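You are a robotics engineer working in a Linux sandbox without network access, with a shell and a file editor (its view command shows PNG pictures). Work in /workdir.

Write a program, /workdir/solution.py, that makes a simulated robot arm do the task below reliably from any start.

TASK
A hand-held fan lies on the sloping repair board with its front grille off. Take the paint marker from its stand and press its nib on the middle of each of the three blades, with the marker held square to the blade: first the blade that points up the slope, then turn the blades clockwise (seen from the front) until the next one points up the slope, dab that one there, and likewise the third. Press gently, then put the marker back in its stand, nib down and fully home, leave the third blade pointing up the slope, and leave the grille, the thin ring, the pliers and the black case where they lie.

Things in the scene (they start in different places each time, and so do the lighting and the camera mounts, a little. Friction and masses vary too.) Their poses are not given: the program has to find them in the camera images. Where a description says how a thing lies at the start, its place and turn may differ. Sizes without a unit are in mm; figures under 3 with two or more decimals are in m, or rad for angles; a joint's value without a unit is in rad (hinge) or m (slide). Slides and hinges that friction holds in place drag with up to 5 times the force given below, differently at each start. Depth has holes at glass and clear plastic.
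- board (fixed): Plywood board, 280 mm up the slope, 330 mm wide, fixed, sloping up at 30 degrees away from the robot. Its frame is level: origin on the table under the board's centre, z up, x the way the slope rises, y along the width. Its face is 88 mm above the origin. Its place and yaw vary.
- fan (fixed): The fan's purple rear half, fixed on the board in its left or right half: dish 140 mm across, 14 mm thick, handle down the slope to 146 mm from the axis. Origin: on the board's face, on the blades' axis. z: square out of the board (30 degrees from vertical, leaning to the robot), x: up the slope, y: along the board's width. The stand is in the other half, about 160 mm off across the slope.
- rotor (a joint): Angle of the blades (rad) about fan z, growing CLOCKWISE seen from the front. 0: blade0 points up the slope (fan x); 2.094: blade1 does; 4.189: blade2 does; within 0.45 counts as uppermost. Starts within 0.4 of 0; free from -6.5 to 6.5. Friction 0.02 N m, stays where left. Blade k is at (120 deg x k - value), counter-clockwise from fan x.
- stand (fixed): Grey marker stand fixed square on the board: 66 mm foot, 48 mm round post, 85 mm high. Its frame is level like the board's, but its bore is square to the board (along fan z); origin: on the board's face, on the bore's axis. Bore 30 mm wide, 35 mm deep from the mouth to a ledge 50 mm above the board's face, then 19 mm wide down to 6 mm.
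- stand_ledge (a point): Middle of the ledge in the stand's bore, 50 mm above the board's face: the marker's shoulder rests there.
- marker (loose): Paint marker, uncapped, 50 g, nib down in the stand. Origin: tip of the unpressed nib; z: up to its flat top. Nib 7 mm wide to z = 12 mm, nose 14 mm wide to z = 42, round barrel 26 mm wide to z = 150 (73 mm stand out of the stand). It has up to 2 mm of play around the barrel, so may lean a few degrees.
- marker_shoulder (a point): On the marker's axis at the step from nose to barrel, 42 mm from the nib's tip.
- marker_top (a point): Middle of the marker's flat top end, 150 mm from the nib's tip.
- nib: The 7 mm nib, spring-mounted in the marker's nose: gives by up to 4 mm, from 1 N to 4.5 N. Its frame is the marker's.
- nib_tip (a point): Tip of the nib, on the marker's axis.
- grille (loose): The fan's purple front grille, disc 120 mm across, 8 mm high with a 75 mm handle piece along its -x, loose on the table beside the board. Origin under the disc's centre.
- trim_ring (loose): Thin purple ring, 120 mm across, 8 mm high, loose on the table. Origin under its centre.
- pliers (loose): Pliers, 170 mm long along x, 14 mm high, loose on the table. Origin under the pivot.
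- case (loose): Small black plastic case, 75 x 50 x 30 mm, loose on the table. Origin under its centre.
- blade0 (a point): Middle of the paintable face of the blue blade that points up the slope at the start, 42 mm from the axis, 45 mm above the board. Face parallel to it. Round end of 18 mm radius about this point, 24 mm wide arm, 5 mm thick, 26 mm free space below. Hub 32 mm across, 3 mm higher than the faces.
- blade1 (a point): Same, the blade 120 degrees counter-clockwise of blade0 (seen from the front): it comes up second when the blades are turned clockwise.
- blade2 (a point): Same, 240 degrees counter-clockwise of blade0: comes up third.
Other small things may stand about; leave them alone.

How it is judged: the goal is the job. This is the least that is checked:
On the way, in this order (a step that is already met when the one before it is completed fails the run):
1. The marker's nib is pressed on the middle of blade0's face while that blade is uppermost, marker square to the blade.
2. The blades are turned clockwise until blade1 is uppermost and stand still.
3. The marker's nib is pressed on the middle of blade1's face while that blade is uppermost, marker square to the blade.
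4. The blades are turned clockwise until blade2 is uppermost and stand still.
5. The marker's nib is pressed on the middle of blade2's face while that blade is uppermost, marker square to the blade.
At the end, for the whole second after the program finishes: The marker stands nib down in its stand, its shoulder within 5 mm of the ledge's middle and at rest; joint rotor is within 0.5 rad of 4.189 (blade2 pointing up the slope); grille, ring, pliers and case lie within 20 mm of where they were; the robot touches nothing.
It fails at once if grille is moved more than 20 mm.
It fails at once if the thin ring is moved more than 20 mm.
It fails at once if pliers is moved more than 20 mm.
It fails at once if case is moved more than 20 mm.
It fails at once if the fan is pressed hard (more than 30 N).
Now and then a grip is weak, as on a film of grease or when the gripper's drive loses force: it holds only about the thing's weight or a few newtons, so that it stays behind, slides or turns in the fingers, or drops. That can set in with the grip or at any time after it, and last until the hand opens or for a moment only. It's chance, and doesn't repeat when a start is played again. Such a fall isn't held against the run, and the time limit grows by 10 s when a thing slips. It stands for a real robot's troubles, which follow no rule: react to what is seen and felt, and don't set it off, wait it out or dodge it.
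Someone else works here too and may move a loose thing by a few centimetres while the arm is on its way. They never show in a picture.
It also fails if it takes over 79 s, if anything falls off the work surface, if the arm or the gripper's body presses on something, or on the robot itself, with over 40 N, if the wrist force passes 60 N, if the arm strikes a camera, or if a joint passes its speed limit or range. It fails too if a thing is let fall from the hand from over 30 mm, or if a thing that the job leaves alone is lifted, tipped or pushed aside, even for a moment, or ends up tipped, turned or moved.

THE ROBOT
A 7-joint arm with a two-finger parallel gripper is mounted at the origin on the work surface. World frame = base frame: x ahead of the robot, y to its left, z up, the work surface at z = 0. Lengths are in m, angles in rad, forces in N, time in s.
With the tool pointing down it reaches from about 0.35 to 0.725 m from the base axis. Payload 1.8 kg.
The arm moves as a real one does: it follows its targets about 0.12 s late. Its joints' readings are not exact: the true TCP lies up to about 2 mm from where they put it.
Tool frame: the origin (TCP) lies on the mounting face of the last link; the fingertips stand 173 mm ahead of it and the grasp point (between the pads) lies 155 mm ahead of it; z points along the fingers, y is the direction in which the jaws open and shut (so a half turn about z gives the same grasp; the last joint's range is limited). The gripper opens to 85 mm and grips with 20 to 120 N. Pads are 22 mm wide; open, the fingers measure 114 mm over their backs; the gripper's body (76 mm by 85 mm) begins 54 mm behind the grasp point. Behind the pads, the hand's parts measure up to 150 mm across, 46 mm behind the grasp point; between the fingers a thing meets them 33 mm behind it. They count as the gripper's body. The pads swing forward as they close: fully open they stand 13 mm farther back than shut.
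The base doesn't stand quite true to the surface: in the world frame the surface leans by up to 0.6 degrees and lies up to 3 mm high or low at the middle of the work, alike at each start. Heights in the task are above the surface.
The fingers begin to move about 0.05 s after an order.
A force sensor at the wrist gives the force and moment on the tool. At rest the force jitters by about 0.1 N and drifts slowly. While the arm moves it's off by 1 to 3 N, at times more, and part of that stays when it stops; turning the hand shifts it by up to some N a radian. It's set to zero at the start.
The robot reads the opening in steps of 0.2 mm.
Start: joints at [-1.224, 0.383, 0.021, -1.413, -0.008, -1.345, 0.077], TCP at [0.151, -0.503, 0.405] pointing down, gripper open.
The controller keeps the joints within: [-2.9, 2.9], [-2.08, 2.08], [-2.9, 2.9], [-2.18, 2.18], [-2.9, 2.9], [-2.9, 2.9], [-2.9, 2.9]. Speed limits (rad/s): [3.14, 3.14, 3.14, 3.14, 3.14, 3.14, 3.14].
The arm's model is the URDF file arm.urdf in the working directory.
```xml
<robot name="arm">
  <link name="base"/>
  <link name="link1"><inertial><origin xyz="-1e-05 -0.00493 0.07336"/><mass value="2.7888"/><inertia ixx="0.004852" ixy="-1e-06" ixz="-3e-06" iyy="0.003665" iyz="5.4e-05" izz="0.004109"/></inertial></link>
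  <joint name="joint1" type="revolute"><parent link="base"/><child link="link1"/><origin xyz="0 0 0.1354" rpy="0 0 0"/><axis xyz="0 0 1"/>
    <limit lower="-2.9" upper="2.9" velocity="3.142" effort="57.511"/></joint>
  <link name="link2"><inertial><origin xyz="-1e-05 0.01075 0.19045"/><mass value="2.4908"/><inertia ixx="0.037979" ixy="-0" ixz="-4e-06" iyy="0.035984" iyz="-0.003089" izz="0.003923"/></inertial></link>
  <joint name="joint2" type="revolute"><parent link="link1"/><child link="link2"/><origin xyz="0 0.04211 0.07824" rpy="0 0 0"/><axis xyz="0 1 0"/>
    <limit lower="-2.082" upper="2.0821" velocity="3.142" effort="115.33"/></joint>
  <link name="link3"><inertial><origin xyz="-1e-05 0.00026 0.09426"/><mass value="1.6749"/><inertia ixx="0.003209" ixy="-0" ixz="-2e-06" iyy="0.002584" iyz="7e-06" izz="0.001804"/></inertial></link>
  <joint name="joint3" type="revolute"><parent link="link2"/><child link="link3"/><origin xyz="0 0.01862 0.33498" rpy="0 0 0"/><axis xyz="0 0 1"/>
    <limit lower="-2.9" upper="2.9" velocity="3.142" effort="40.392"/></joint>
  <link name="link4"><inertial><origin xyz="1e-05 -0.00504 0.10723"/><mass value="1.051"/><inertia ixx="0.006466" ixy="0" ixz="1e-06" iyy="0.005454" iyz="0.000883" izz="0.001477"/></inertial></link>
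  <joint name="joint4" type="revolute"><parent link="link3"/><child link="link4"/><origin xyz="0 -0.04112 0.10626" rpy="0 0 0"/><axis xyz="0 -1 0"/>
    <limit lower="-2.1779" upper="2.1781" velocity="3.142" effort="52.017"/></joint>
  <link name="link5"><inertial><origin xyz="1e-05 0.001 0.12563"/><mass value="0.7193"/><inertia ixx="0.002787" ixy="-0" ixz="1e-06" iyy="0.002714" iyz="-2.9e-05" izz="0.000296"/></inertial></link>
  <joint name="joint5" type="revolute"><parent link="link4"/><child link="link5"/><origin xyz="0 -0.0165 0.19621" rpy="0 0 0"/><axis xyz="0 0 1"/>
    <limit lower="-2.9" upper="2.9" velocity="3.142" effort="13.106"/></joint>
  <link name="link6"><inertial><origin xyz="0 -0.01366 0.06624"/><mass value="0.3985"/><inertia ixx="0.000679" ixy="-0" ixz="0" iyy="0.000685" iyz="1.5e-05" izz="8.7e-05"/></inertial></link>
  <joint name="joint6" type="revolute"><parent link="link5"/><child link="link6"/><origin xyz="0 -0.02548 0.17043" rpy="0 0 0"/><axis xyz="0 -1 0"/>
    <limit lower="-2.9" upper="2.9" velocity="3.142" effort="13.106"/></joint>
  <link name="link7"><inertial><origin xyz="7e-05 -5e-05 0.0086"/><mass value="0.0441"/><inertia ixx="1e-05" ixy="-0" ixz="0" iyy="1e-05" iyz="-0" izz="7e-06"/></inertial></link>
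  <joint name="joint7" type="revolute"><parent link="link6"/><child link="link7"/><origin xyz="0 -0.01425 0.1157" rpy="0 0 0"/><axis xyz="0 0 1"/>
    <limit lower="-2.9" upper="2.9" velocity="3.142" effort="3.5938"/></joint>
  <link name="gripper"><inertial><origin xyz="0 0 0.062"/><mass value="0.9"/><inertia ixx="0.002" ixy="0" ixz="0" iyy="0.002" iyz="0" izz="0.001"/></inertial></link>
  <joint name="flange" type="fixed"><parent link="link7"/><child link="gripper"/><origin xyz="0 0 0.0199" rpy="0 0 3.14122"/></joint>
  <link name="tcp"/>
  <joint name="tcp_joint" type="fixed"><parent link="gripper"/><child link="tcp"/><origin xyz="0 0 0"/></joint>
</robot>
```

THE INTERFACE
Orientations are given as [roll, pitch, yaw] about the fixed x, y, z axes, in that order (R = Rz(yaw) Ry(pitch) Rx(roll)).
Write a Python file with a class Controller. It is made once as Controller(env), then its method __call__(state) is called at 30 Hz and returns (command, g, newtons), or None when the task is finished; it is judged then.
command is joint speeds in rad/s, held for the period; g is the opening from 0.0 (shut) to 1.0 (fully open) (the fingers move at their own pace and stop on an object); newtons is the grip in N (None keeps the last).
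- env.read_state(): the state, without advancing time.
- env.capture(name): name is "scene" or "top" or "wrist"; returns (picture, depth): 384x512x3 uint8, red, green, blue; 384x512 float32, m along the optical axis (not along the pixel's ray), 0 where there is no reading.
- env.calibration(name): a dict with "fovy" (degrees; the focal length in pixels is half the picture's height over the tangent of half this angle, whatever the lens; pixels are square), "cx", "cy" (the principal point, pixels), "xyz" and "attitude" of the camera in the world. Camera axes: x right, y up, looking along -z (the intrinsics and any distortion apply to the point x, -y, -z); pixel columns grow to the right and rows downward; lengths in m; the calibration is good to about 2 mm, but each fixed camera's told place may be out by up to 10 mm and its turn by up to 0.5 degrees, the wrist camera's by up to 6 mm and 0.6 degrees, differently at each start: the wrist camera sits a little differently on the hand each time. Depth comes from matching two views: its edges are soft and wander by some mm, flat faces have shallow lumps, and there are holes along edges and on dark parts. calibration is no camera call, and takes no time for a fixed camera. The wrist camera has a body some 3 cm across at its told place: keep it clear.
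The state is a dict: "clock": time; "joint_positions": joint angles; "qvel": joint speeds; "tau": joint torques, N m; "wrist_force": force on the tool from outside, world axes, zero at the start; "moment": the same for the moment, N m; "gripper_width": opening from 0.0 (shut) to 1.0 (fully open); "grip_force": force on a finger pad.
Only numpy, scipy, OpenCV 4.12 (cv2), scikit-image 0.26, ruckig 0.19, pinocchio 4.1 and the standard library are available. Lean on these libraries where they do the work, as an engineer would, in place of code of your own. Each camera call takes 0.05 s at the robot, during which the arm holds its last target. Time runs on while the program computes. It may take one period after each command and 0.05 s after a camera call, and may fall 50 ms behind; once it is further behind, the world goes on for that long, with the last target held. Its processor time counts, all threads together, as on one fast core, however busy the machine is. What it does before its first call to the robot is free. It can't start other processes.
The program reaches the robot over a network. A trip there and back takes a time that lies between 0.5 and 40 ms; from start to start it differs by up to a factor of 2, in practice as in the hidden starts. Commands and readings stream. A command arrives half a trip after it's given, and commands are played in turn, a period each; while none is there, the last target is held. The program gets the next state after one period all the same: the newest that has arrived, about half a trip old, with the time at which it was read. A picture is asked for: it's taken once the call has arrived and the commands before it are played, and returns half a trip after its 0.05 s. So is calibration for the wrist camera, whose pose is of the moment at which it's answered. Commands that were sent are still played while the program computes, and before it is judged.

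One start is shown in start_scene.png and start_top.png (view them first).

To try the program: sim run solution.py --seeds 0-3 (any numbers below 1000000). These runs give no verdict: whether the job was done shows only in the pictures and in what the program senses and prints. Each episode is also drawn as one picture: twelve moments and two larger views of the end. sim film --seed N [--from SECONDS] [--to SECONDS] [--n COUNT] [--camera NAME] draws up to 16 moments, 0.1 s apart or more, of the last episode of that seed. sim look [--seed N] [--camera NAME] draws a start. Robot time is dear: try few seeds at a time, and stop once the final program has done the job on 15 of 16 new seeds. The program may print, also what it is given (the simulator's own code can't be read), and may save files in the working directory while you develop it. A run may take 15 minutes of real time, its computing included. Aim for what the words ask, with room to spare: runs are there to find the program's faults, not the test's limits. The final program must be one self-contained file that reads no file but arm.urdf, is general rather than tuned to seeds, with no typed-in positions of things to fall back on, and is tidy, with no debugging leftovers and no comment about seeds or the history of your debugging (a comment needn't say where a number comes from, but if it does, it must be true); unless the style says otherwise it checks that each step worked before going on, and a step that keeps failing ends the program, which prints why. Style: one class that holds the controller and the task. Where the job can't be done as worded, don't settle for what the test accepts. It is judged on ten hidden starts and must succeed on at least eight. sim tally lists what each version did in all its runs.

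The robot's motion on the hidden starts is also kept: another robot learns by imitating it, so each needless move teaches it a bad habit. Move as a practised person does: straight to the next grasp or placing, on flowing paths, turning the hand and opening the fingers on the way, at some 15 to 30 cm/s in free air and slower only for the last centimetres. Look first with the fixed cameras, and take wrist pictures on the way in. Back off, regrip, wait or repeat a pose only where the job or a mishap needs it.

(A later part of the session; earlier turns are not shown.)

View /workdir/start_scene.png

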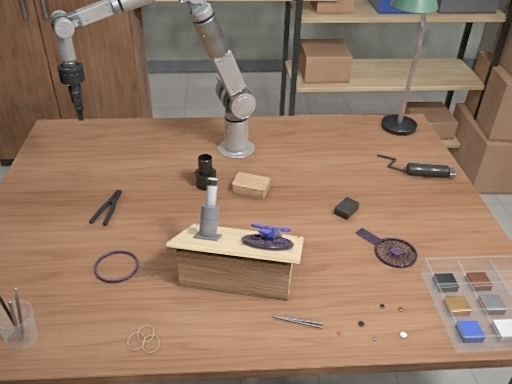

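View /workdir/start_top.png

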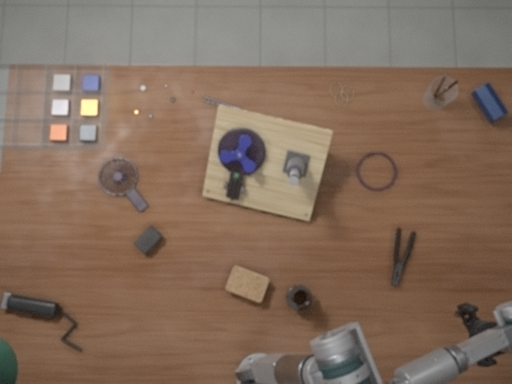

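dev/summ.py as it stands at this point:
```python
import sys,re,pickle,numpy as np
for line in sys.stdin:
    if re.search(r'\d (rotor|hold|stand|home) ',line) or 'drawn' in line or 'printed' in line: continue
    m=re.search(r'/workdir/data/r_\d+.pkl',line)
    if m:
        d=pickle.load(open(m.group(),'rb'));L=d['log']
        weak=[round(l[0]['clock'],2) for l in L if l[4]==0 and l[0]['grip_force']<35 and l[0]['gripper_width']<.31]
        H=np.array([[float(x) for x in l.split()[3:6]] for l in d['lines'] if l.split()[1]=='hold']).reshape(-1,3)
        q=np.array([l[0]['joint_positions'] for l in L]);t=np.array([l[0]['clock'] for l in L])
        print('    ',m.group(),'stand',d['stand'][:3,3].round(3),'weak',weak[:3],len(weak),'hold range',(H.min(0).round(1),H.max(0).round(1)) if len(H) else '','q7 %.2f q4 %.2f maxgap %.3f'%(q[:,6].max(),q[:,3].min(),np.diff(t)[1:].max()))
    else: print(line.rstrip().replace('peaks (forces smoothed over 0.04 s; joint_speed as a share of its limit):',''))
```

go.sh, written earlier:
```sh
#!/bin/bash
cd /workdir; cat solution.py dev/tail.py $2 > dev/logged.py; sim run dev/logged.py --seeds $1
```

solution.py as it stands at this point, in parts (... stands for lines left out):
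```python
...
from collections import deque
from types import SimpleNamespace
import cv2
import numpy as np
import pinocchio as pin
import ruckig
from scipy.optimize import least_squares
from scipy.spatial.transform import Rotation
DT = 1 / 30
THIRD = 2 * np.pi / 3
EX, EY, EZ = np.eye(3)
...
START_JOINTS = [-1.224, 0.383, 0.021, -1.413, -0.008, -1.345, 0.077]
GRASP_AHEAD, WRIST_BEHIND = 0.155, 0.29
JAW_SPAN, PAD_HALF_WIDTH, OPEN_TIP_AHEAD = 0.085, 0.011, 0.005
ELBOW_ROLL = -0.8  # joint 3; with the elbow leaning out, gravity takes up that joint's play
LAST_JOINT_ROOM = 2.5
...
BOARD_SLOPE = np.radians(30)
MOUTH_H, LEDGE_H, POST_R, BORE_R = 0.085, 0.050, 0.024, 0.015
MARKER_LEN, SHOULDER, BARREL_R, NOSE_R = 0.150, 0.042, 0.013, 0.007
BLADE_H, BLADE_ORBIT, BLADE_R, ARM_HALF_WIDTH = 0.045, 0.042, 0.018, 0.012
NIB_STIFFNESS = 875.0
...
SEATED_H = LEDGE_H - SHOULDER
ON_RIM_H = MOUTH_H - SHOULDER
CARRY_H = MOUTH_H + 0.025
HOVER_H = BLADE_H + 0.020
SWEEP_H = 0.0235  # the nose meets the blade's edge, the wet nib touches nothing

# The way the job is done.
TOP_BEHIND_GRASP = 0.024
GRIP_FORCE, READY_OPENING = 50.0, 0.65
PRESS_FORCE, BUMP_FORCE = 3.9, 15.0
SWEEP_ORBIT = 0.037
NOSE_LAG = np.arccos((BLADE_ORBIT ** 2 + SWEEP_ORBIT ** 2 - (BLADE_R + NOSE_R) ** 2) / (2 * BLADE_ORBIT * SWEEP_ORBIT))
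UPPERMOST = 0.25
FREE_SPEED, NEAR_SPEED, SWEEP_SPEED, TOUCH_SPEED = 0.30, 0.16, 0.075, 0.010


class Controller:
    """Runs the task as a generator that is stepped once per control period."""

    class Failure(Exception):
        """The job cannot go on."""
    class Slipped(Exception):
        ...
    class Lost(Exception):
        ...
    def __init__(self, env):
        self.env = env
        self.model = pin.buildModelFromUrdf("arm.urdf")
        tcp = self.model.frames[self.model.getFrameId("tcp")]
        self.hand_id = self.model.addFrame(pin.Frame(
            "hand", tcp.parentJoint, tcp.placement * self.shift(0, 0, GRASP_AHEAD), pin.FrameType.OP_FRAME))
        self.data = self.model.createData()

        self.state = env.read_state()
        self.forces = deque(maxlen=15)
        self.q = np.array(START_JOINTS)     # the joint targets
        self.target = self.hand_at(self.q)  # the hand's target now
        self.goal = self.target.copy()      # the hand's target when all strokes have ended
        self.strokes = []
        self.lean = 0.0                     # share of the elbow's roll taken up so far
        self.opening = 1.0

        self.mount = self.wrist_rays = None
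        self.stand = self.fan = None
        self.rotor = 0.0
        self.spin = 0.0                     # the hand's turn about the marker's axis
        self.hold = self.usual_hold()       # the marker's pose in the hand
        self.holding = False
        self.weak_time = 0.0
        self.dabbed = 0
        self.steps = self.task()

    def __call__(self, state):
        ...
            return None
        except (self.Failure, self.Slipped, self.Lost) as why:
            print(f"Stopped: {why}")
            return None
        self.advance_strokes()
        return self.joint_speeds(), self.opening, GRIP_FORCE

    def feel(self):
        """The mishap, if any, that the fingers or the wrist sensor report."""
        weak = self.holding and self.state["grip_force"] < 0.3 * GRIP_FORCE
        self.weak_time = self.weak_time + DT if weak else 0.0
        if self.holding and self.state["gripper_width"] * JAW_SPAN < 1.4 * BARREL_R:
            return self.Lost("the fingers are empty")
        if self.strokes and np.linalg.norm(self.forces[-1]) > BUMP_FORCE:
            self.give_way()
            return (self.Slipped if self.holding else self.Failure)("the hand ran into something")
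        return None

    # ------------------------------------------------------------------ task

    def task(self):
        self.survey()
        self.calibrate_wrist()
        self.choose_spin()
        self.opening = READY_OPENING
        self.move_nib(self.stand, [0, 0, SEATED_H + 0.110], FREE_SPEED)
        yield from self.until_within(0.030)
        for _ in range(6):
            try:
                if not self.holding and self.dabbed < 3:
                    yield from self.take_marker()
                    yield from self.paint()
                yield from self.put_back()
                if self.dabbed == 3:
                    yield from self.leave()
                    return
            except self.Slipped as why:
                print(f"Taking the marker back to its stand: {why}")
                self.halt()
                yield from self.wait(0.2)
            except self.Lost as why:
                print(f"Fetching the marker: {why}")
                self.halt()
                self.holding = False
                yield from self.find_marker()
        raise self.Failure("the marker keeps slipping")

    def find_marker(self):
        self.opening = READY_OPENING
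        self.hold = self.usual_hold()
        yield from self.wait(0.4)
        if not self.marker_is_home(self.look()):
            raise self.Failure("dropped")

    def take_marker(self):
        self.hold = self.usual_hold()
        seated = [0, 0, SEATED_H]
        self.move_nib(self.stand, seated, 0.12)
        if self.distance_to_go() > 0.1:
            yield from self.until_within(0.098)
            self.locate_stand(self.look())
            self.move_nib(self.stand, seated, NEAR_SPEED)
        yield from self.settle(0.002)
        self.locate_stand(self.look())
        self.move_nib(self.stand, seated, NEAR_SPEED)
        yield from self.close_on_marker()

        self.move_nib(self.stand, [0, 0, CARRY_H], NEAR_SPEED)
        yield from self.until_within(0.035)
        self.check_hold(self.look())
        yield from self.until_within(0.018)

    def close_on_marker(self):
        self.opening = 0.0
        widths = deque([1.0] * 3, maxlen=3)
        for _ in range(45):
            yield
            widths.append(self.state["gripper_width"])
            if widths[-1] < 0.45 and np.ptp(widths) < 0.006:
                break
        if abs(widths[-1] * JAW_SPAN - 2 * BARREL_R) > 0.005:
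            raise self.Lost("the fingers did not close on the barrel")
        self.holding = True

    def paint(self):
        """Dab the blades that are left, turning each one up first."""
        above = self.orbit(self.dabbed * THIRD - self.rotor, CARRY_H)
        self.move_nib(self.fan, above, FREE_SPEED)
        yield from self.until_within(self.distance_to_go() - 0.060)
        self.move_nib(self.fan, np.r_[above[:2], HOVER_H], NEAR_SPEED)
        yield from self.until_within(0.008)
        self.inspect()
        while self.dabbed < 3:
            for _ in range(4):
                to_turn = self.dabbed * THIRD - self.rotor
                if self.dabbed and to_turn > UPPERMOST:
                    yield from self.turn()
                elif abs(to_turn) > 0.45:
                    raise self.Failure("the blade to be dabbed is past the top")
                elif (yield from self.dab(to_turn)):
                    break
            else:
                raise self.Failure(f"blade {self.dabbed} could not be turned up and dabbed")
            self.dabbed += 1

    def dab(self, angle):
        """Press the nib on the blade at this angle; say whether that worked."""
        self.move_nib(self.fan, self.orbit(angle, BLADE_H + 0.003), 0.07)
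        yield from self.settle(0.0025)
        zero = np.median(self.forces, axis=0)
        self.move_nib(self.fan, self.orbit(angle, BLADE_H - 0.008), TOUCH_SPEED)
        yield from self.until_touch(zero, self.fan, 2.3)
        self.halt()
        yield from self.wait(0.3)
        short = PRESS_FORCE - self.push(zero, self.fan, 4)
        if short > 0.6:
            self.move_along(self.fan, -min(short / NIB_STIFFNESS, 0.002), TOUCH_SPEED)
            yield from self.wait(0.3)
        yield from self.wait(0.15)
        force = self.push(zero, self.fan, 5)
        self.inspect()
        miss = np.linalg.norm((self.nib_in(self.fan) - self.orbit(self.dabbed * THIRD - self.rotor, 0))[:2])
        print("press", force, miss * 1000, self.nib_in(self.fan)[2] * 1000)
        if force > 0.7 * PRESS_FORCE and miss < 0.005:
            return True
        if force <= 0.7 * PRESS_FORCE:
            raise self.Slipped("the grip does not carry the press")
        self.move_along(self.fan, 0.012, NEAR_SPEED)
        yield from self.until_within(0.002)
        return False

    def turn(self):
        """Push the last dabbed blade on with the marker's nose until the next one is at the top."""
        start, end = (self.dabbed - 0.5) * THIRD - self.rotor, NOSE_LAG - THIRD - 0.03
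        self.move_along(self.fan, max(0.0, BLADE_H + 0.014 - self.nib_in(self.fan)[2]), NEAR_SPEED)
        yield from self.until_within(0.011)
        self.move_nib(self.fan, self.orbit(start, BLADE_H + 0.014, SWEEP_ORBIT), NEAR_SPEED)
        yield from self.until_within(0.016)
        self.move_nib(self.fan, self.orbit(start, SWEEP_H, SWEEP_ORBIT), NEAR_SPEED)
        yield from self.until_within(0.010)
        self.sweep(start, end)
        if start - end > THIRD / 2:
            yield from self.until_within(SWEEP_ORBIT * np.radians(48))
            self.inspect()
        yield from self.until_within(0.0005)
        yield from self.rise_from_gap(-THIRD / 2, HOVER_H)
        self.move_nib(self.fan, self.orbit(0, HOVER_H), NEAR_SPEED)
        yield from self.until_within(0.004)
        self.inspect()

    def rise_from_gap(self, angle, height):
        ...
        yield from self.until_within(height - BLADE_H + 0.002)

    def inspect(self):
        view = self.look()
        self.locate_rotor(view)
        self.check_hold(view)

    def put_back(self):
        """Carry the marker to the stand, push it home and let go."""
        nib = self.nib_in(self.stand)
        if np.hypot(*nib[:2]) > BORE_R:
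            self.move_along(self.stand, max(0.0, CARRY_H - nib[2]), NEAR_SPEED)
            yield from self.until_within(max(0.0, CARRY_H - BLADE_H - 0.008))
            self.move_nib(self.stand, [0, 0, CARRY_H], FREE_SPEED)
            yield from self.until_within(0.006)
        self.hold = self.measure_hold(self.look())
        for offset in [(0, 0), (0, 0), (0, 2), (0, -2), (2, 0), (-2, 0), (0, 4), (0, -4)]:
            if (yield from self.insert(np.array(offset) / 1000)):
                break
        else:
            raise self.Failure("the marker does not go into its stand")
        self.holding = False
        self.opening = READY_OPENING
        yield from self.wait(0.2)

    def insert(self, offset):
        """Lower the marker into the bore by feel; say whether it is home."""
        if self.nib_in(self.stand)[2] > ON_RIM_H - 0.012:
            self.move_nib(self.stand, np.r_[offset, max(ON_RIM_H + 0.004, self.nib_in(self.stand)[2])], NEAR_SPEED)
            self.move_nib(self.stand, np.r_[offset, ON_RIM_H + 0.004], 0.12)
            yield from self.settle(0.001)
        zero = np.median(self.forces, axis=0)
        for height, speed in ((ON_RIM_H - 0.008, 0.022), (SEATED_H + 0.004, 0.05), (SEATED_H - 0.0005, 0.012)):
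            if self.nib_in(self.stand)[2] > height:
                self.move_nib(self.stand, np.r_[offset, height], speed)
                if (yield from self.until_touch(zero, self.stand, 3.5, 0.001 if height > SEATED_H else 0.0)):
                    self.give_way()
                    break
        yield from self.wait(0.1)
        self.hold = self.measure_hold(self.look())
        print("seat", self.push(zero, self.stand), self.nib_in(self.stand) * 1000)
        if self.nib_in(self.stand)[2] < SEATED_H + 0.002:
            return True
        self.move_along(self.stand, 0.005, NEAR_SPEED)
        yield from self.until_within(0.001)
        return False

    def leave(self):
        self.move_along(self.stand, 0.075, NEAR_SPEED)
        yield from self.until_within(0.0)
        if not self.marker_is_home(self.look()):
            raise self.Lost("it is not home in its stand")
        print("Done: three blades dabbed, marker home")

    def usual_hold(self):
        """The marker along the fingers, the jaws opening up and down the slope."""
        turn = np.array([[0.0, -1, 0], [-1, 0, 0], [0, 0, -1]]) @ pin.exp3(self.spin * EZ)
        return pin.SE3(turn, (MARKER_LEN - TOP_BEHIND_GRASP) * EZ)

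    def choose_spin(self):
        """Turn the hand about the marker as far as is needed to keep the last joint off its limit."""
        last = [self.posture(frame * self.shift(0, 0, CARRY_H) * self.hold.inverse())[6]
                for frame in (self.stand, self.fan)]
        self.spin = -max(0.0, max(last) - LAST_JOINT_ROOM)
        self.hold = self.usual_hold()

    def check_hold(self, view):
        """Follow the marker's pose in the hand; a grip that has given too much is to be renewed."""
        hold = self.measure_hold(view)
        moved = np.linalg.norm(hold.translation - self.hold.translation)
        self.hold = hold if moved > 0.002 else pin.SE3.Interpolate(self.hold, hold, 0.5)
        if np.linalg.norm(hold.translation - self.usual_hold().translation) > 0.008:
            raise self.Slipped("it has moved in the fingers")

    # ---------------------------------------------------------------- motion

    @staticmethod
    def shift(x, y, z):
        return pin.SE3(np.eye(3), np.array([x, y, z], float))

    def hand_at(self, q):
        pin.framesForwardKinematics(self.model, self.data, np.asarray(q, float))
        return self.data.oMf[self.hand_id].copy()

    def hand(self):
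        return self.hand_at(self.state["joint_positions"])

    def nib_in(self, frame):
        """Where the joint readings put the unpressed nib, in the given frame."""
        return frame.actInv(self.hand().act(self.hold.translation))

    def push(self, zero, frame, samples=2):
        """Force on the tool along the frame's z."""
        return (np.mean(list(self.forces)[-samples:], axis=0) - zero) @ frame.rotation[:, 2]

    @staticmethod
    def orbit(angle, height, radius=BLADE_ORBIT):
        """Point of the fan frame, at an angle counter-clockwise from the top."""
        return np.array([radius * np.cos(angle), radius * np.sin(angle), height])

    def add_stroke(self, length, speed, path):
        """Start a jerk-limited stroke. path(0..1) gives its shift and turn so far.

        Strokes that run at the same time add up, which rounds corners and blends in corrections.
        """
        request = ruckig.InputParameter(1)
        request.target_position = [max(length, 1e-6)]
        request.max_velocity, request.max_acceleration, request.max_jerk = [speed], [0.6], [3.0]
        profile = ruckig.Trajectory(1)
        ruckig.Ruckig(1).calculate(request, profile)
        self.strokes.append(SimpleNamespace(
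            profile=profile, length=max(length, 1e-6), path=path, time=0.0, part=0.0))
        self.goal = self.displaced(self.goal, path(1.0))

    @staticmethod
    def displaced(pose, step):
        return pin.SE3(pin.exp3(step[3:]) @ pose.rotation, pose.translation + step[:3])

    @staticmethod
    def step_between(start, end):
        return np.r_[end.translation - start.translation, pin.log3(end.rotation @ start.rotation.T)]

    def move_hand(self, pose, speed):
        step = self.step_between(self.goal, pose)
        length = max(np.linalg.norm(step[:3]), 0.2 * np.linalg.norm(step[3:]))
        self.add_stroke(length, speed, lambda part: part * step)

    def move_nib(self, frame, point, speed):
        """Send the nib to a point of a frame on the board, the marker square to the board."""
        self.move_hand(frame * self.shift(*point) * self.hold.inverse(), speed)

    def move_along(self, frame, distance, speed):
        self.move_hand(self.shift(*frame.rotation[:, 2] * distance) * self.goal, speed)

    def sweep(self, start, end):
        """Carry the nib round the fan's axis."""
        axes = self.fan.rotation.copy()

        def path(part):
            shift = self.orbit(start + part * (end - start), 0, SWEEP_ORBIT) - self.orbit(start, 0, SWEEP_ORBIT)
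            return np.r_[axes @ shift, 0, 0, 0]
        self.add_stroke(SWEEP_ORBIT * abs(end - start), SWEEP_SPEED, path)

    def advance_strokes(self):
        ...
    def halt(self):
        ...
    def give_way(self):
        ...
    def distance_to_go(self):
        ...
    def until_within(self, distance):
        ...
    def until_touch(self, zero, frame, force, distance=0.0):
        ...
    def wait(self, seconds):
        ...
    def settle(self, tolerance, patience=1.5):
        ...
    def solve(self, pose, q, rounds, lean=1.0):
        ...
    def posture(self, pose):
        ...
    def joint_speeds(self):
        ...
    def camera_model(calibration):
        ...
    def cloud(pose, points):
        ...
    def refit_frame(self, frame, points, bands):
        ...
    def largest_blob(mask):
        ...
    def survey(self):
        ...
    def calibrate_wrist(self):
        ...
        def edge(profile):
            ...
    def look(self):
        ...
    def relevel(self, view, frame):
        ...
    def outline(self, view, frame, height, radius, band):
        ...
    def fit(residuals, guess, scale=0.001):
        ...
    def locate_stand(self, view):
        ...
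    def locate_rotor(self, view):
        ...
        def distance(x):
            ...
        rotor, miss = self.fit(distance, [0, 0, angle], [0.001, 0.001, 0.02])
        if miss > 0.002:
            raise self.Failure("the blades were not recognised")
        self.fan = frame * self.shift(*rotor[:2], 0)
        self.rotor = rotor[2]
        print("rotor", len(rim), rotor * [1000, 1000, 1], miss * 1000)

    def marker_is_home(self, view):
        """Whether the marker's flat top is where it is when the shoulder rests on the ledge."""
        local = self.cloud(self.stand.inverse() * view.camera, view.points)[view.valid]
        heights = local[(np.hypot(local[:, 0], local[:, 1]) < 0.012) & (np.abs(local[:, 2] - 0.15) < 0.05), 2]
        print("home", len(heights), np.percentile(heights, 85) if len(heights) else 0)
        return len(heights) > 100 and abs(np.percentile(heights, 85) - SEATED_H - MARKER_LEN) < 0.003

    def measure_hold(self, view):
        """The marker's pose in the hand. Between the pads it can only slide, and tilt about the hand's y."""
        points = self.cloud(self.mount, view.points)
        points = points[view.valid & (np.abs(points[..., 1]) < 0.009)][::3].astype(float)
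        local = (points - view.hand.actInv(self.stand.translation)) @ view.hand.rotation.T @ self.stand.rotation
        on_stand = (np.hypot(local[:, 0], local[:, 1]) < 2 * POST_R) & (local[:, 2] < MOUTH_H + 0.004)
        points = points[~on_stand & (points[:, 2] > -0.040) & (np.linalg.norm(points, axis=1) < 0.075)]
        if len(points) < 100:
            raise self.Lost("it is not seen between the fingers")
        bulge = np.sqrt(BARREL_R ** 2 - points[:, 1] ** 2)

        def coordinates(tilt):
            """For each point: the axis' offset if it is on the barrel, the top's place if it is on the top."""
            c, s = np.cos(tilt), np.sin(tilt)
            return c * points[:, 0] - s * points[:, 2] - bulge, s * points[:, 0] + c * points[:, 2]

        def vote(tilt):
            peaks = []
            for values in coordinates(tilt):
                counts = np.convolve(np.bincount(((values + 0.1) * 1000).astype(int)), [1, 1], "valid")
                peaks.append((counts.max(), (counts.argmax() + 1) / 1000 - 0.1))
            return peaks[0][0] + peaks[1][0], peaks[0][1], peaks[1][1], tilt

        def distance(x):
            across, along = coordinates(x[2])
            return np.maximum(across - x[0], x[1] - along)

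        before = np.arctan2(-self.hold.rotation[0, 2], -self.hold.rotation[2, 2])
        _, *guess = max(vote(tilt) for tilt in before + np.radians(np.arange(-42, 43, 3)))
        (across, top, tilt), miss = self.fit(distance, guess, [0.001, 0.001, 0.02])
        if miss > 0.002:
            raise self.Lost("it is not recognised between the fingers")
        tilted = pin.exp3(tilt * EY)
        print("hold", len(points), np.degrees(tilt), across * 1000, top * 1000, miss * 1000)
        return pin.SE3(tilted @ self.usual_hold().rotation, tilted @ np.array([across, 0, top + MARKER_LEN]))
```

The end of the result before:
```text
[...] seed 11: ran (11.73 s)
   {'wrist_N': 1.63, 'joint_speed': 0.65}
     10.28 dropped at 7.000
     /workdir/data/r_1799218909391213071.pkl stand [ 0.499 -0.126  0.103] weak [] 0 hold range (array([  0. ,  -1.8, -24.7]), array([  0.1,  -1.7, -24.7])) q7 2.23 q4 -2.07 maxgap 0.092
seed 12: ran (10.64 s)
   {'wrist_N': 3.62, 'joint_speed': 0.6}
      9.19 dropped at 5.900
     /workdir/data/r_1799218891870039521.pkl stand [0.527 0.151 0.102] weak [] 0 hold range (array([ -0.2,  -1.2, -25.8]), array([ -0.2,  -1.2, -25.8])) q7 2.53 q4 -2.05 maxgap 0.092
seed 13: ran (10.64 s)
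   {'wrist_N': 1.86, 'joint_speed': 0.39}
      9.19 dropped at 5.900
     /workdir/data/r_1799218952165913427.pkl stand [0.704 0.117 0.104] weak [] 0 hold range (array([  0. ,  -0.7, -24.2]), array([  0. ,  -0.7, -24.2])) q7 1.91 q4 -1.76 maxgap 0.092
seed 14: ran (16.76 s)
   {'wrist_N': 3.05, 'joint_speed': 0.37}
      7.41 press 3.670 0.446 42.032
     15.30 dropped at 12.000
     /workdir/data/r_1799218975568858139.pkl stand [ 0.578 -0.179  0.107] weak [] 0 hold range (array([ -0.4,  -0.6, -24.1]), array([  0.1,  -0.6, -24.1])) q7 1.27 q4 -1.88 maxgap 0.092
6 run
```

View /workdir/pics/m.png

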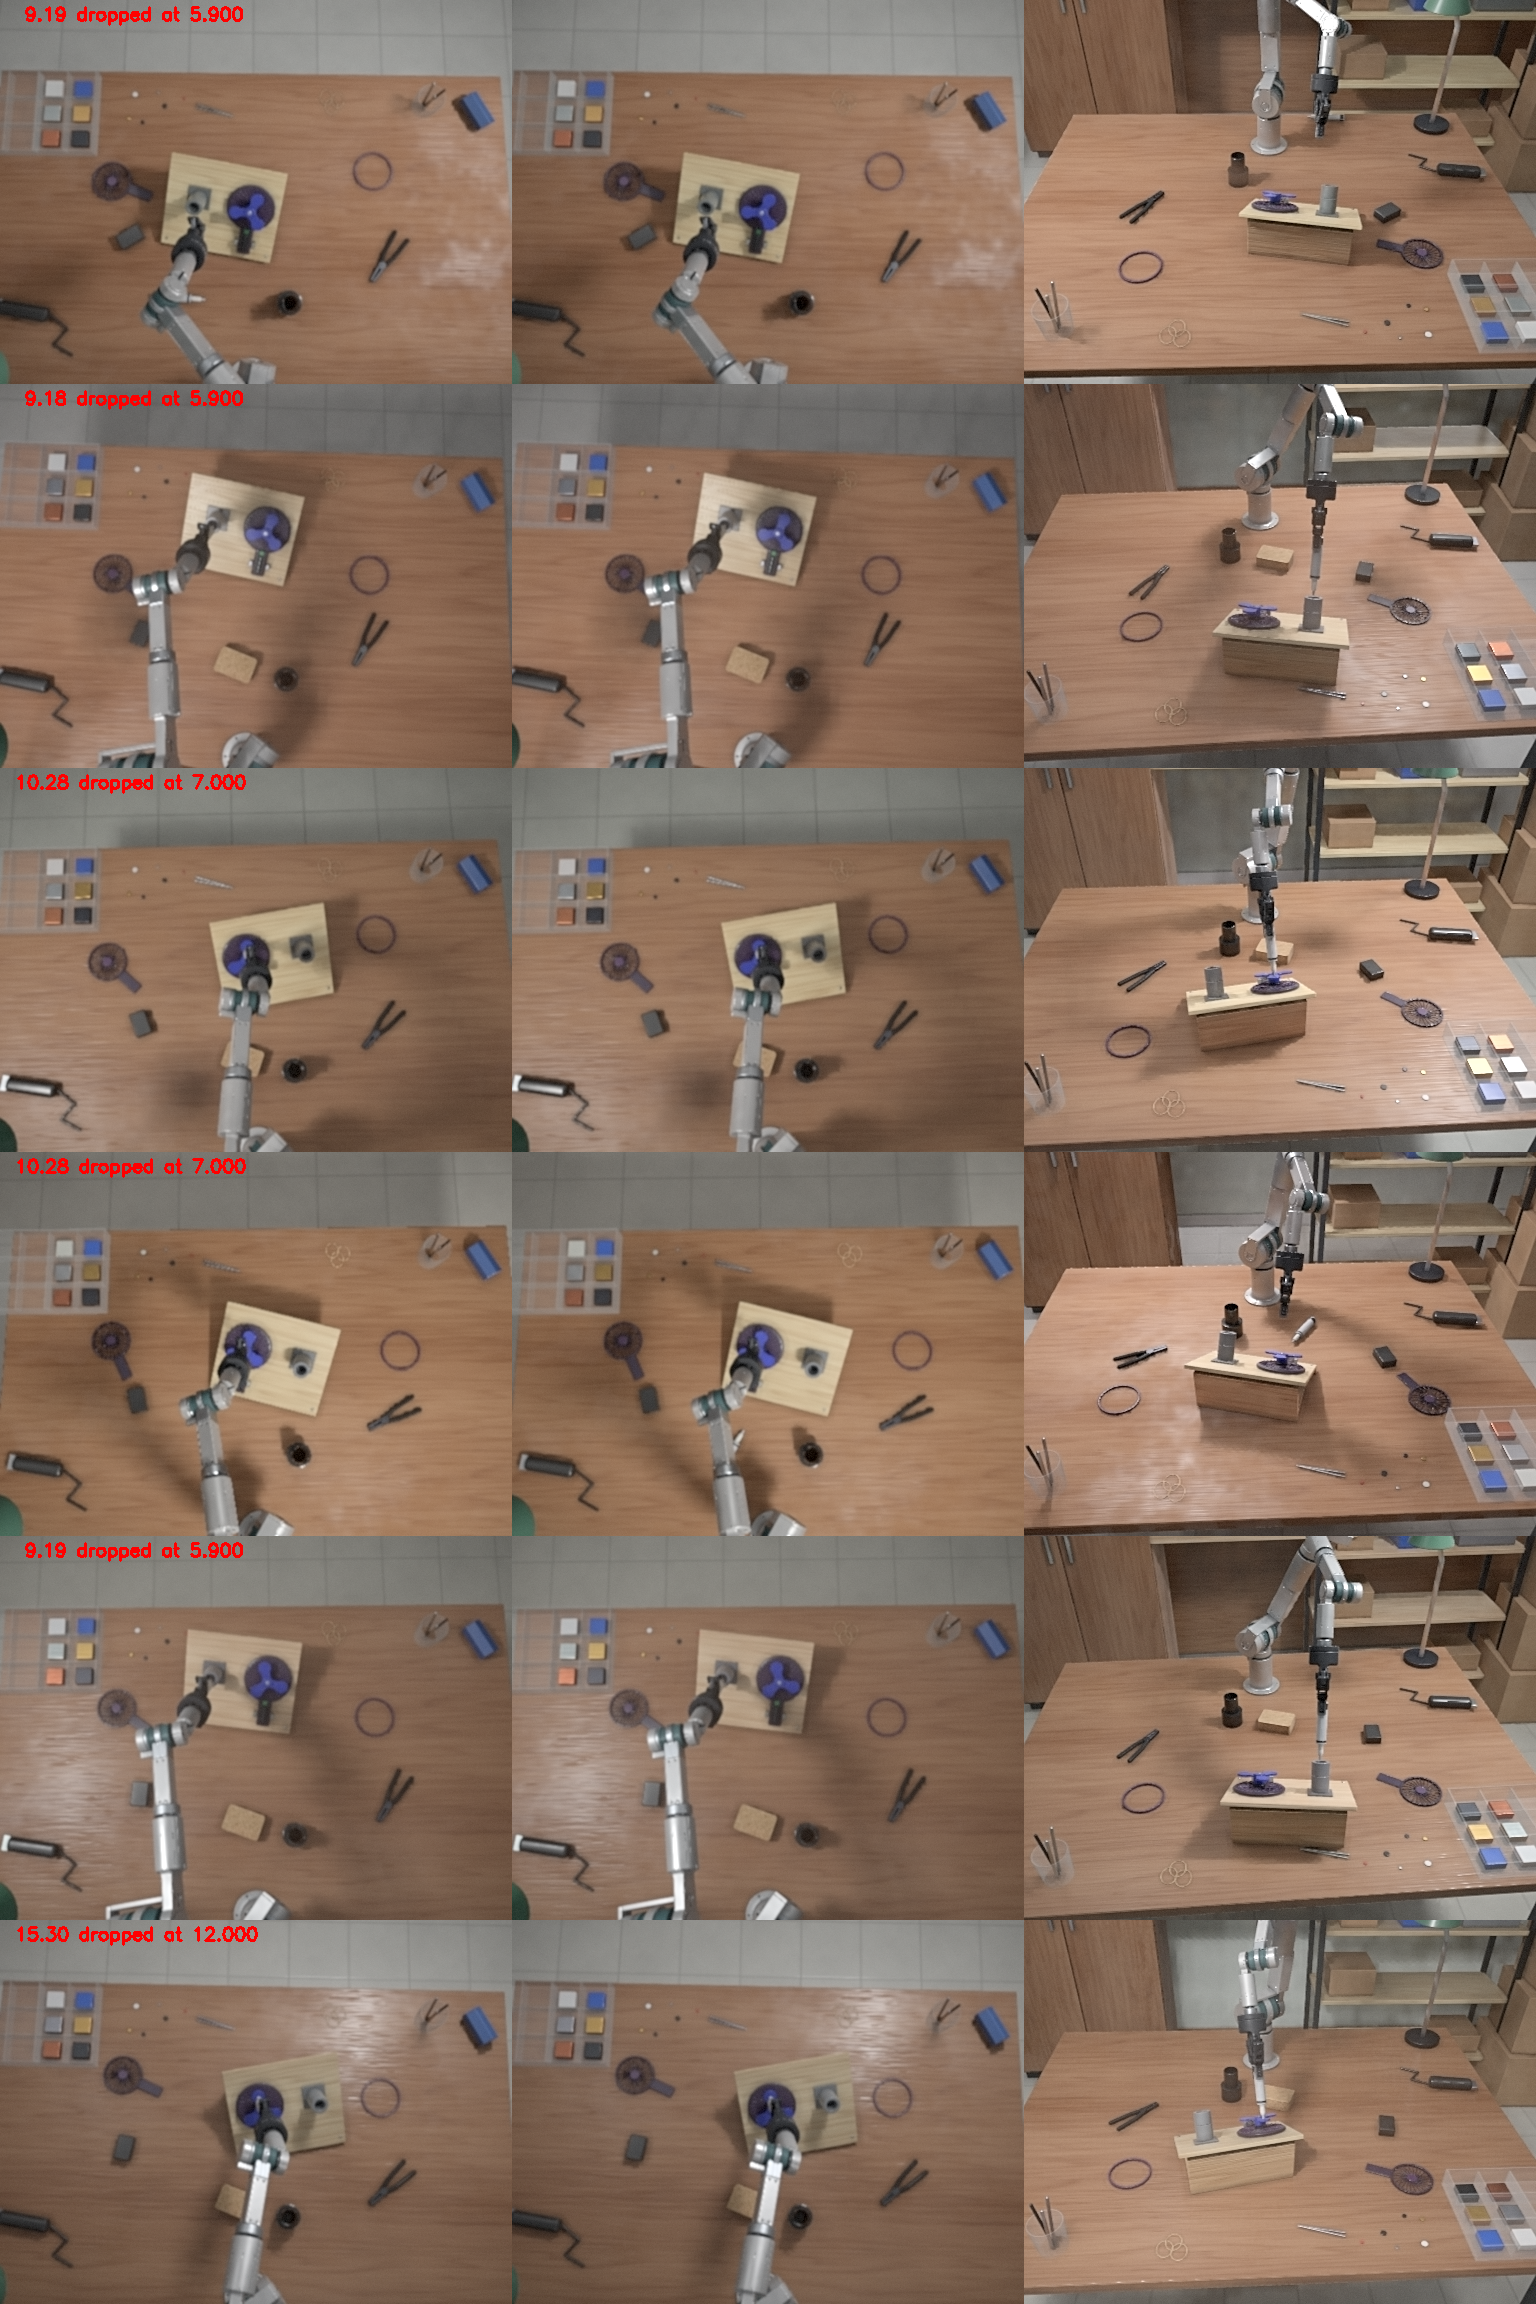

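```bash
cd /workdir; python3 - <<'E'
s=open('solution.py').read()
def rep(a,b):
    global s
    assert a in s,a
    s=s.replace(a,b)
a=s.index('    def feel(self)');b=s.index('    def dab(self')
s=s[:a]+'''    def feel(self):
        """The mishap, if any, that the fingers or the wrist sensor report."""
        weak = self.holding and self.state["grip_force"] < 0.3 * GRIP_FORCE
        self.weak_ticks = self.weak_ticks + 1 if weak else 0
        if self.holding and self.state["gripper_width"] * JAW_SPAN < 1.4 * BARREL_R:
            self.holding = False
            return self.Lost("the fingers are empty")
        if self.weak_ticks == 5:
            return self.Slipped("the fingers have lost their force")
        if self.strokes and np.linalg.norm(self.forces[-1]) > BUMP_FORCE:
            self.give_way()
            return (self.Slipped if self.holding else self.Failure)("the hand ran into something")
        return None

    # ------------------------------------------------------------------ task

    def task(self):
        self.survey()
        self.calibrate_wrist()
        self.choose_spin()
        step = self.reach_for_marker
        for _ in range(MAX_MISHAPS + 1):
            try:
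                yield from step()
                if self.dabbed < 3:
                    yield from self.paint()
                yield from self.put_back()
                yield from self.leave()
                print("Done: three blades dabbed, the marker is home.")
                return
            except self.Slipped as why:
                print(f"Renewing the grip: {why}.")
                step = self.renew_grip
            except self.Lost as why:
                print(f"Looking for the marker: {why}.")
                step = self.fetch_marker
            self.halt()
        raise self.Failure("the marker cannot be held")

    def reach_for_marker(self):
        """Come in over the stand, look at it on the way down, and take the marker."""
        self.opening = READY_OPENING
        self.move_nib(self.stand, [0, 0, SEATED_H + 0.110], FREE_SPEED)
        yield from self.until_within(0.030)
        self.move_nib(self.stand, [0, 0, SEATED_H], 0.12)
        yield from self.until_within(0.098)
        self.locate_stand(self.look())
        yield from self.take_marker()

    def take_marker(self):
        """Grip the marker where it rests in the stand and draw it out."""
        self.hold = self.usual_hold()
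        self.move_nib(self.stand, [0, 0, SEATED_H], 0.12)
        yield from self.settle(0.002)
        self.locate_stand(self.look())
        self.move_nib(self.stand, [0, 0, SEATED_H], NEAR_SPEED)
        yield from self.close_on_marker()
        self.move_nib(self.stand, [0, 0, CARRY_H], NEAR_SPEED)
        yield from self.until_within(0.035)
        self.check_hold(self.look())
        yield from self.until_within(0.020)

    def close_on_marker(self):
        self.opening = 0.0
        widths = deque([1.0] * 3, maxlen=3)
        for _ in range(45):
            yield
            widths.append(self.state["gripper_width"])
            if widths[-1] < 0.38 and np.ptp(widths) < 0.006:
                break
        if abs(widths[-1] * JAW_SPAN - 2 * BARREL_R) > 0.005:
            raise self.Lost("the fingers did not close on the barrel")
        self.holding = True

    def paint(self):
        """Dab the blades that are left, turning each one up first."""
        height = self.goal_in(self.fan)[2]
        spot = self.orbit(self.gap_angle() if self.needs_turn() else self.blade_angle(), HOVER_H)
        self.move_nib(self.fan, [spot[0], spot[1], height], FREE_SPEED)
        if height > HOVER_H + 0.01:
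            yield from self.until_within(self.distance_to_go() - 0.060)
        self.move_nib(self.fan, spot, NEAR_SPEED)
        yield from self.until_within(0.008)
        self.inspect()
        while self.dabbed < 3:
            for _ in range(4):
                if self.needs_turn():
                    yield from self.turn()
                elif abs(self.blade_angle()) > 0.45:
                    raise self.Failure(f"blade {self.dabbed} is not at the top")
                elif (yield from self.dab()):
                    break
            else:
                raise self.Failure(f"blade {self.dabbed} could not be turned up and dabbed")
            self.dabbed += 1

    def blade_angle(self):
        """Where the next blade to be dabbed is, counter-clockwise from the top."""
        return self.dabbed * THIRD - self.rotor

    def gap_angle(self):
        return self.blade_angle() - THIRD / 2

    def needs_turn(self):
        return self.dabbed > 0 and self.blade_angle() > UPPERMOST

'''+s[b:]
rep('''    def dab(self, angle):
        """Press the nib on the blade at this angle; say whether that worked."""
''','''    def dab(self):
        """Press the nib on the middle of the next blade; say whether it met the middle."""
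        angle = self.blade_angle()
''')
a=s.index('        miss = np.linalg.norm((self.nib_in(self.fan)');b=s.index('    def turn(self)')
s=s[:a]+'''        miss = np.hypot(*(self.nib_in(self.fan) - self.orbit(self.blade_angle(), 0))[:2])
        print("press", force, miss * 1000, self.nib_in(self.fan)[2] * 1000)
        if force < 0.7 * PRESS_FORCE:
            raise self.Slipped("it does not carry the press")
        if miss < 0.005:
            return True
        self.move_along(self.fan, 0.012, NEAR_SPEED)
        yield from self.until_within(0.002)
        return False

'''+s[b:]
rep("start, end = (self.dabbed - 0.5) * THIRD - self.rotor, NOSE","start, end = self.gap_angle(), NOSE")
rep('''        self.move_along(self.fan, max(0.0, BLADE_H + 0.014 - self.nib_in(self.fan)[2]), NEAR_SPEED)
''','''        self.move_along(self.fan, BLADE_H + 0.014 - self.goal_in(self.fan)[2], NEAR_SPEED)
''')
a=s.index('    def put_back(self)');b=s.index('    def usual_hold')
s=s[:a]+'''    def put_back(self):
        """Carry the marker to the stand, push it home and let go."""
        nib = self.goal_in(self.stand)
        if np.hypot(*nib[:2]) > BORE_R:
            self.move_along(self.stand, CARRY_H - nib[2], NEAR_SPEED)
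            far = np.hypot(*nib[:2]) > 0.12
            yield from self.until_within(CARRY_H - (BLADE_H + 0.008 if far else MOUTH_H + 0.010))
            self.move_nib(self.stand, [0, 0, CARRY_H], FREE_SPEED)
            yield from self.until_within(0.006)
        self.hold = self.measure_hold(self.look())
        for offset in [(0, 0), (0, 0), (0, 2), (0, -2), (2, 0), (-2, 0), (0, 4), (0, -4)]:
            if (yield from self.insert(np.array(offset) / 1000)):
                break
        else:
            raise self.Failure("the marker does not go into its stand")
        self.holding = False
        self.opening = READY_OPENING
        yield from self.wait(0.2)

    def insert(self, offset):
        """Lower the marker into the bore by feel; say whether it is home."""
        height = self.goal_in(self.stand)[2]
        if height > ON_RIM_H - 0.012:
            self.move_nib(self.stand, [*offset, max(ON_RIM_H + 0.004, height)], NEAR_SPEED)
            self.move_nib(self.stand, [*offset, ON_RIM_H + 0.004], 0.12)
            yield from self.settle(0.001)
        zero = np.median(self.forces, axis=0)
        for height, speed in ((ON_RIM_H - 0.008, 0.022), (SEATED_H + 0.004, 0.05), (SEATED_H - 0.0005, 0.012)):
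            if self.goal_in(self.stand)[2] > height:
                self.move_nib(self.stand, [*offset, height], speed)
                if (yield from self.until_touch(zero, self.stand, 3.5, 0.001 if height > SEATED_H else 0.0)):
                    self.give_way()
                    break
        yield from self.wait(0.1)
        self.hold = self.measure_hold(self.look())
        print("seat", self.push(zero, self.stand), self.nib_in(self.stand) * 1000)
        if self.nib_in(self.stand)[2] < SEATED_H + 0.002:
            return True
        if self.nib_in(self.stand)[2] > ON_RIM_H - 0.008:
            self.move_nib(self.stand, [*self.nib_in(self.stand)[:2], ON_RIM_H + 0.004], NEAR_SPEED)
            yield from self.until_within(0.001)
        return False

    def leave(self):
        self.move_along(self.stand, 0.065, NEAR_SPEED)
        yield from self.until_within(0.0)
        if not self.is_home(self.find_top(self.look())):
            raise self.Lost("it is not home in its stand")

    # --------------------------------------------------------------- mishaps

    def renew_grip(self):
        """Grip anew: on the spot if the marker has slid down onto its nib, otherwise in the stand."""
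        yield from self.wait(0.2)
        self.hold = self.measure_hold(self.look())
        if np.hypot(*self.nib_in(self.stand)[:2]) > BORE_R:
            renewed = yield from self.regrip_on_nib()
            yield from self.rise_clear()
            if renewed and self.hold_is_good():
                return
        if self.dabbed < 3:
            yield from self.put_back()
            yield from self.take_marker()

    def regrip_on_nib(self):
        """Slide the hand back down the barrel; if the nib turns out to carry the marker, open and close."""
        slid = self.slide()
        if slid < 0.004:
            return False
        zero = np.median(self.forces, axis=0)
        self.move_hand(self.goal * self.shift(*-slid * self.hold.rotation[:, 2]), 0.025)
        touched = yield from self.until_touch(zero, self.fan, 2.0)
        self.halt()
        yield from self.wait(0.2)
        self.hold = self.measure_hold(self.look())
        if not touched and self.slide() > slid - 0.003:
            return False
        self.holding = False
        self.opening = LOOSE_OPENING
        yield from self.wait(0.2)
        self.move_hand(self.goal * self.shift(*-self.slide() * self.hold.rotation[:, 2]), 0.05)
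        yield from self.until_within(0.0)
        yield from self.close_on_marker()
        self.hold = self.measure_hold(self.look())
        return True

    def rise_clear(self):
        """Bring the nib above the blades, and above the stand if that is near."""
        height = CARRY_H if np.hypot(*self.nib_in(self.stand)[:2]) < 0.09 else HOVER_H
        nib = self.nib_in(self.fan)
        if np.hypot(*nib[:2]) < BLADE_ORBIT + BLADE_R + NOSE_R:
            self.locate_rotor(self.look())
            if nib[2] < BLADE_H - 0.008:
                gaps_on = np.round((np.arctan2(nib[1], nib[0]) - self.gap_angle()) / THIRD)
                yield from self.rise_from_gap(self.gap_angle() + gaps_on * THIRD, height)
        self.move_along(self.fan, max(0.0, height - self.goal_in(self.fan)[2]), NEAR_SPEED)
        yield from self.until_within(0.005)

    def fetch_marker(self):
        """Take up a marker that has stayed in the stand, be it home or perched on the mouth."""
        self.holding = False
        self.hold = self.usual_hold()
        self.opening = 1.0
        yield from self.wait(0.2)
        self.move_along(self.stand, max(0.0, CARRY_H - self.goal_in(self.stand)[2]), NEAR_SPEED)
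        yield from self.until_within(0.010)
        self.move_nib(self.stand, [0, 0, CARRY_H], FREE_SPEED)
        yield from self.until_within(0.0)
        top = self.find_top(self.look())
        if top is None:
            raise self.Failure("the marker has fallen away from its stand")
        if not self.is_home(top):
            axis = top - [0, 0, LEDGE_H + 0.010]
            lean = pin.SE3(pin.Quaternion.FromTwoVectors(EZ, axis).matrix(), top)
            marker = self.stand * lean * self.shift(0, 0, -MARKER_LEN)
            self.move_nib(marker, [0, 0, 0.055], NEAR_SPEED)
            yield from self.until_within(0.003)
            self.move_nib(marker, [0, 0, 0], 0.08)
            yield from self.settle(0.002)
            yield from self.close_on_marker()
            self.move_nib(self.stand, [0, 0, ON_RIM_H + 0.012], 0.05)
            yield from self.until_within(0.0)
        elif self.dabbed < 3:
            yield from self.take_marker()
            return
        if self.holding and self.dabbed < 3:
            yield from self.put_back()
            yield from self.take_marker()

    # ---------------------------------------------------- the marker in the hand

'''+s[b:]
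rep('''                yield from self.put_back()
                yield from self.leave()
''','''                if self.holding:
                    yield from self.put_back()
                    yield from self.leave()
''')
rep('''        elif self.dabbed < 3:
            yield from self.take_marker()
            return
        if self.holding and self.dabbed < 3:
            yield from self.put_back()
            yield from self.take_marker()
''','''            yield from self.put_back()
        yield from self.take_marker() if self.dabbed < 3 else self.leave()
''')
rep('''        if np.linalg.norm(hold.translation - self.usual_hold().translation) > 0.008:
            raise self.Slipped("it has moved in the fingers")
''','''        if not self.hold_is_good():
            raise self.Slipped("the marker has moved in the fingers")

    def hold_is_good(self):
        return np.linalg.norm(self.hold.translation - self.usual_hold().translation) < 0.008

    def slide(self):
        """How far the marker has slid out of the fingers."""
        return -self.hold.translation @ self.hold.rotation[:, 2] - (MARKER_LEN - TOP_BEHIND_GRASP)
''')
rep('''    def push(self,''','''    def goal_in(self, frame):
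        """Where the nib is bound for, in the given frame."""
        return frame.actInv(self.goal.act(self.hold.translation))

    def push(self,''')
a=s.index('    def marker_is_home');b=s.index('    def measure_hold')
s=s[:a]+'''    def find_top(self, view):
        """Middle of the top of a marker that stands in the stand, in the stand's frame, or None."""
        local = self.cloud(self.stand.inverse() * view.camera, view.points)
        in_hand = self.cloud(self.mount, view.points)
        marker = self.largest_blob(view.valid & (in_hand[..., 2] > 0.020) & (local[..., 2] > MOUTH_H + 0.030)
                                   & (np.hypot(local[..., 0], local[..., 1]) < 0.065))
        if marker.sum() < 300:
            return None
        points = local[marker].astype(float)
        top = points[points[:, 2] > np.percentile(points[:, 2], 90) - 0.008]
        print("home", len(points), np.median(top, axis=0))
        return np.median(top, axis=0)

    @staticmethod
    def is_home(top):
        return top is not None and abs(top[2] - SEATED_H - MARKER_LEN) < 0.003

'''+s[b:]
rep("self.weak_time = 0.0\n","self.weak_ticks = 0\n")
rep("GRIP_FORCE, READY_OPENING = 50.0, 0.65","GRIP_FORCE, READY_OPENING, LOOSE_OPENING = 50.0, 0.65, 0.45")
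rep("UPPERMOST = 0.25\n","UPPERMOST = 0.25\nMAX_MISHAPS = 6\n")
rep("self.move_along(self.stand, 0.065, NEAR_SPEED)","self.move_along(self.stand, 0.075, NEAR_SPEED)")
open('solution.py','w').write(s)
E
cat > dev/weak.py <<'E'

_L = Controller
class Controller(_L):
    """Development only: loosens the jaws behind the controller's back until it opens the hand."""
    def __init__(s, env):
        super().__init__(env); s.t0=None; s.on=False; s.done=False
    def __call__(s, st):
        if s.holding and s.t0 is None:
            s.t0=st['clock']; s.when=WHEN[int(abs(s.stand.translation[1])*1e3)%len(WHEN)]
        if s.t0 and not s.done and not s.on and st['clock']>s.t0+s.when: s.on=True; print('INJECT',s.when)
        r=super().__call__(st)
        if r is None or not s.on: return r
        if r[1]>0.35: s.on=False; s.done=True; return r
        return r[0],(0.305 if st['gripper_width']>.2 and s.slide()<.04 else 0.0),r[2]
E
(echo "WHEN=[0.0,0.75,2.6,5.3,7.4]"; cat dev/weak.py) > dev/w1.py; dev/go.sh 9-14 dev/w1.py | python3 dev/summ.py
```

```text
seed 9: ran (34.22 s)
   {'wrist_N': 3.57, 'joint_speed': 0.39}
      6.47 INJECT 2.600
      6.71 Renewing the grip: the fingers have lost their force.
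     11.27 seat 1.259 [-0.417   0.9818  7.9025]
     15.97 press 3.569 0.391 42.113
     21.69 press 3.868 1.036 41.756
     27.38 press 3.918 0.652 42.438
     31.64 seat 3.241 [-0.3883  0.1888  7.886 ]
     32.86 Done: three blades dabbed, the marker is home.
     /workdir/data/r_1799219286710798811.pkl stand [ 0.587 -0.143  0.106] weak [6.58, 6.61, 6.64] 136 hold range (array([ -0.5,  -1.6, -24. ]), array([  2.7,  -1.1, -22. ])) q7 1.56 q4 -1.87 maxgap 0.133
seed 10: ran (36.04 s, 0.07 s of it while the program computed)
   {'wrist_N': 5.76, 'joint_speed': 0.41}
      7.61 INJECT 2.600
      7.84 Renewing the grip: the fingers have lost their force.
     12.43 seat 2.954 [-1.0365 -0.0586  8.3446]
     17.07 press 3.592 0.275 42.227
     22.75 press 3.696 0.141 42.246
     28.61 press 3.896 0.214 41.892
     33.41 seat 5.229 [-0.7578 -0.2616  8.1694]
     34.62 Done: three blades dabbed, the marker is home.
     /workdir/data/r_1799219277355638077.pkl stand [0.694 0.103 0.104] weak [7.71, 7.74, 7.78] 137 hold range (array([ -2.2,  -2.1, -24.8]), array([  0.2,  -0.7, -23.3])) q7 2.05 q4 -1.80 maxgap 0.133
seed 11: ran (28.25 s, 0.06 s of it while the program computed)
   {'wrist_N': 10.56, 'joint_speed': 0.65}
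      4.08 INJECT 0.000
      4.31 Renewing the grip: the fingers have lost their force.
      5.17 seat 1.150 [-0.5132  2.5177  8.1807]
     10.01 press 3.988 0.665 42.083
     15.67 press 3.735 0.697 42.237
     21.38 press 3.882 0.612 41.919
     25.62 seat 11.776 [-0.8875  1.236   8.0433]
     26.84 Done: three blades dabbed, the marker is home.
     /workdir/data/r_1799219266002146623.pkl stand [ 0.499 -0.126  0.103] weak [4.17, 4.21, 4.24] 27 hold range (array([ -0.4,  -2.4, -24.2]), array([  1.1,  -1.3, -15.5])) q7 2.25 q4 -2.07 maxgap 0.133
seed 12: ran (32.17 s)
   {'wrist_N': 5.37, 'joint_speed': 0.6}
      5.42 INJECT 0.750
      5.66 Renewing the grip: the fingers have lost their force.
      9.09 seat 1.786 [-0.3733 -0.1243  8.6523]
     13.79 press 3.877 0.156 42.704
     19.41 press 3.682 0.681 42.746
     25.13 press 3.548 0.398 43.084
     29.60 seat 5.485 [0.0045 0.1277 8.5373]
     30.82 Done: three blades dabbed, the marker is home.
     /workdir/data/r_1799219268272416653.pkl stand [0.527 0.151 0.102] weak [5.53, 5.56, 5.59] 104 hold range (array([ -0.5,  -1.2, -26.7]), array([  0.4,  -1.1, -24.7])) q7 2.53 q4 -2.14 maxgap 0.133
seed 13: ran (36.53 s)
   {'wrist_N': 4.28, 'joint_speed': 0.39}
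      7.67 INJECT 2.600
      7.91 Renewing the grip: the fingers have lost their force.
     12.69 seat 1.129 [-0.8781  0.2544  8.1595]
     17.39 press 3.652 0.560 42.321
     23.28 press 3.536 0.687 42.430
     28.97 press 3.673 0.606 42.032
     33.97 seat 3.880 [-0.7668  0.1293  7.9964]
     35.18 Done: three blades dabbed, the marker is home.
     /workdir/data/r_1799219415591548227.pkl stand [0.704 0.117 0.104] weak [7.78, 7.81, 7.84] 143 hold range (array([ -3.3,  -1. , -25.1]), array([  0. ,   0.1, -24.1])) q7 1.97 q4 -1.76 maxgap 0.133
seed 14: ran (32.67 s)
   {'wrist_N': 3.51, 'joint_speed': 0.39}
      7.41 press 3.667 0.451 42.032
     11.28 INJECT 7.400
     11.56 Renewing the grip: the fingers have lost their force.
     15.72 seat 2.013 [-0.3524  2.7114  8.1051]
     20.12 press 3.565 0.468 41.946
     25.94 press 3.904 0.766 41.573
     30.11 seat 3.934 [-0.2448  0.2571  7.9198]
     31.32 Done: three blades dabbed, the marker is home.
     /workdir/data/r_1799219404665413140.pkl stand [ 0.578 -0.179  0.107] weak [11.38, 11.46, 11.49] 124 hold range (array([ -2.3,  -1.3, -25.1]), array([  0.7,  -0.6, -23.3])) q7 1.30 q4 -1.90 maxgap 0.142
6 run
```

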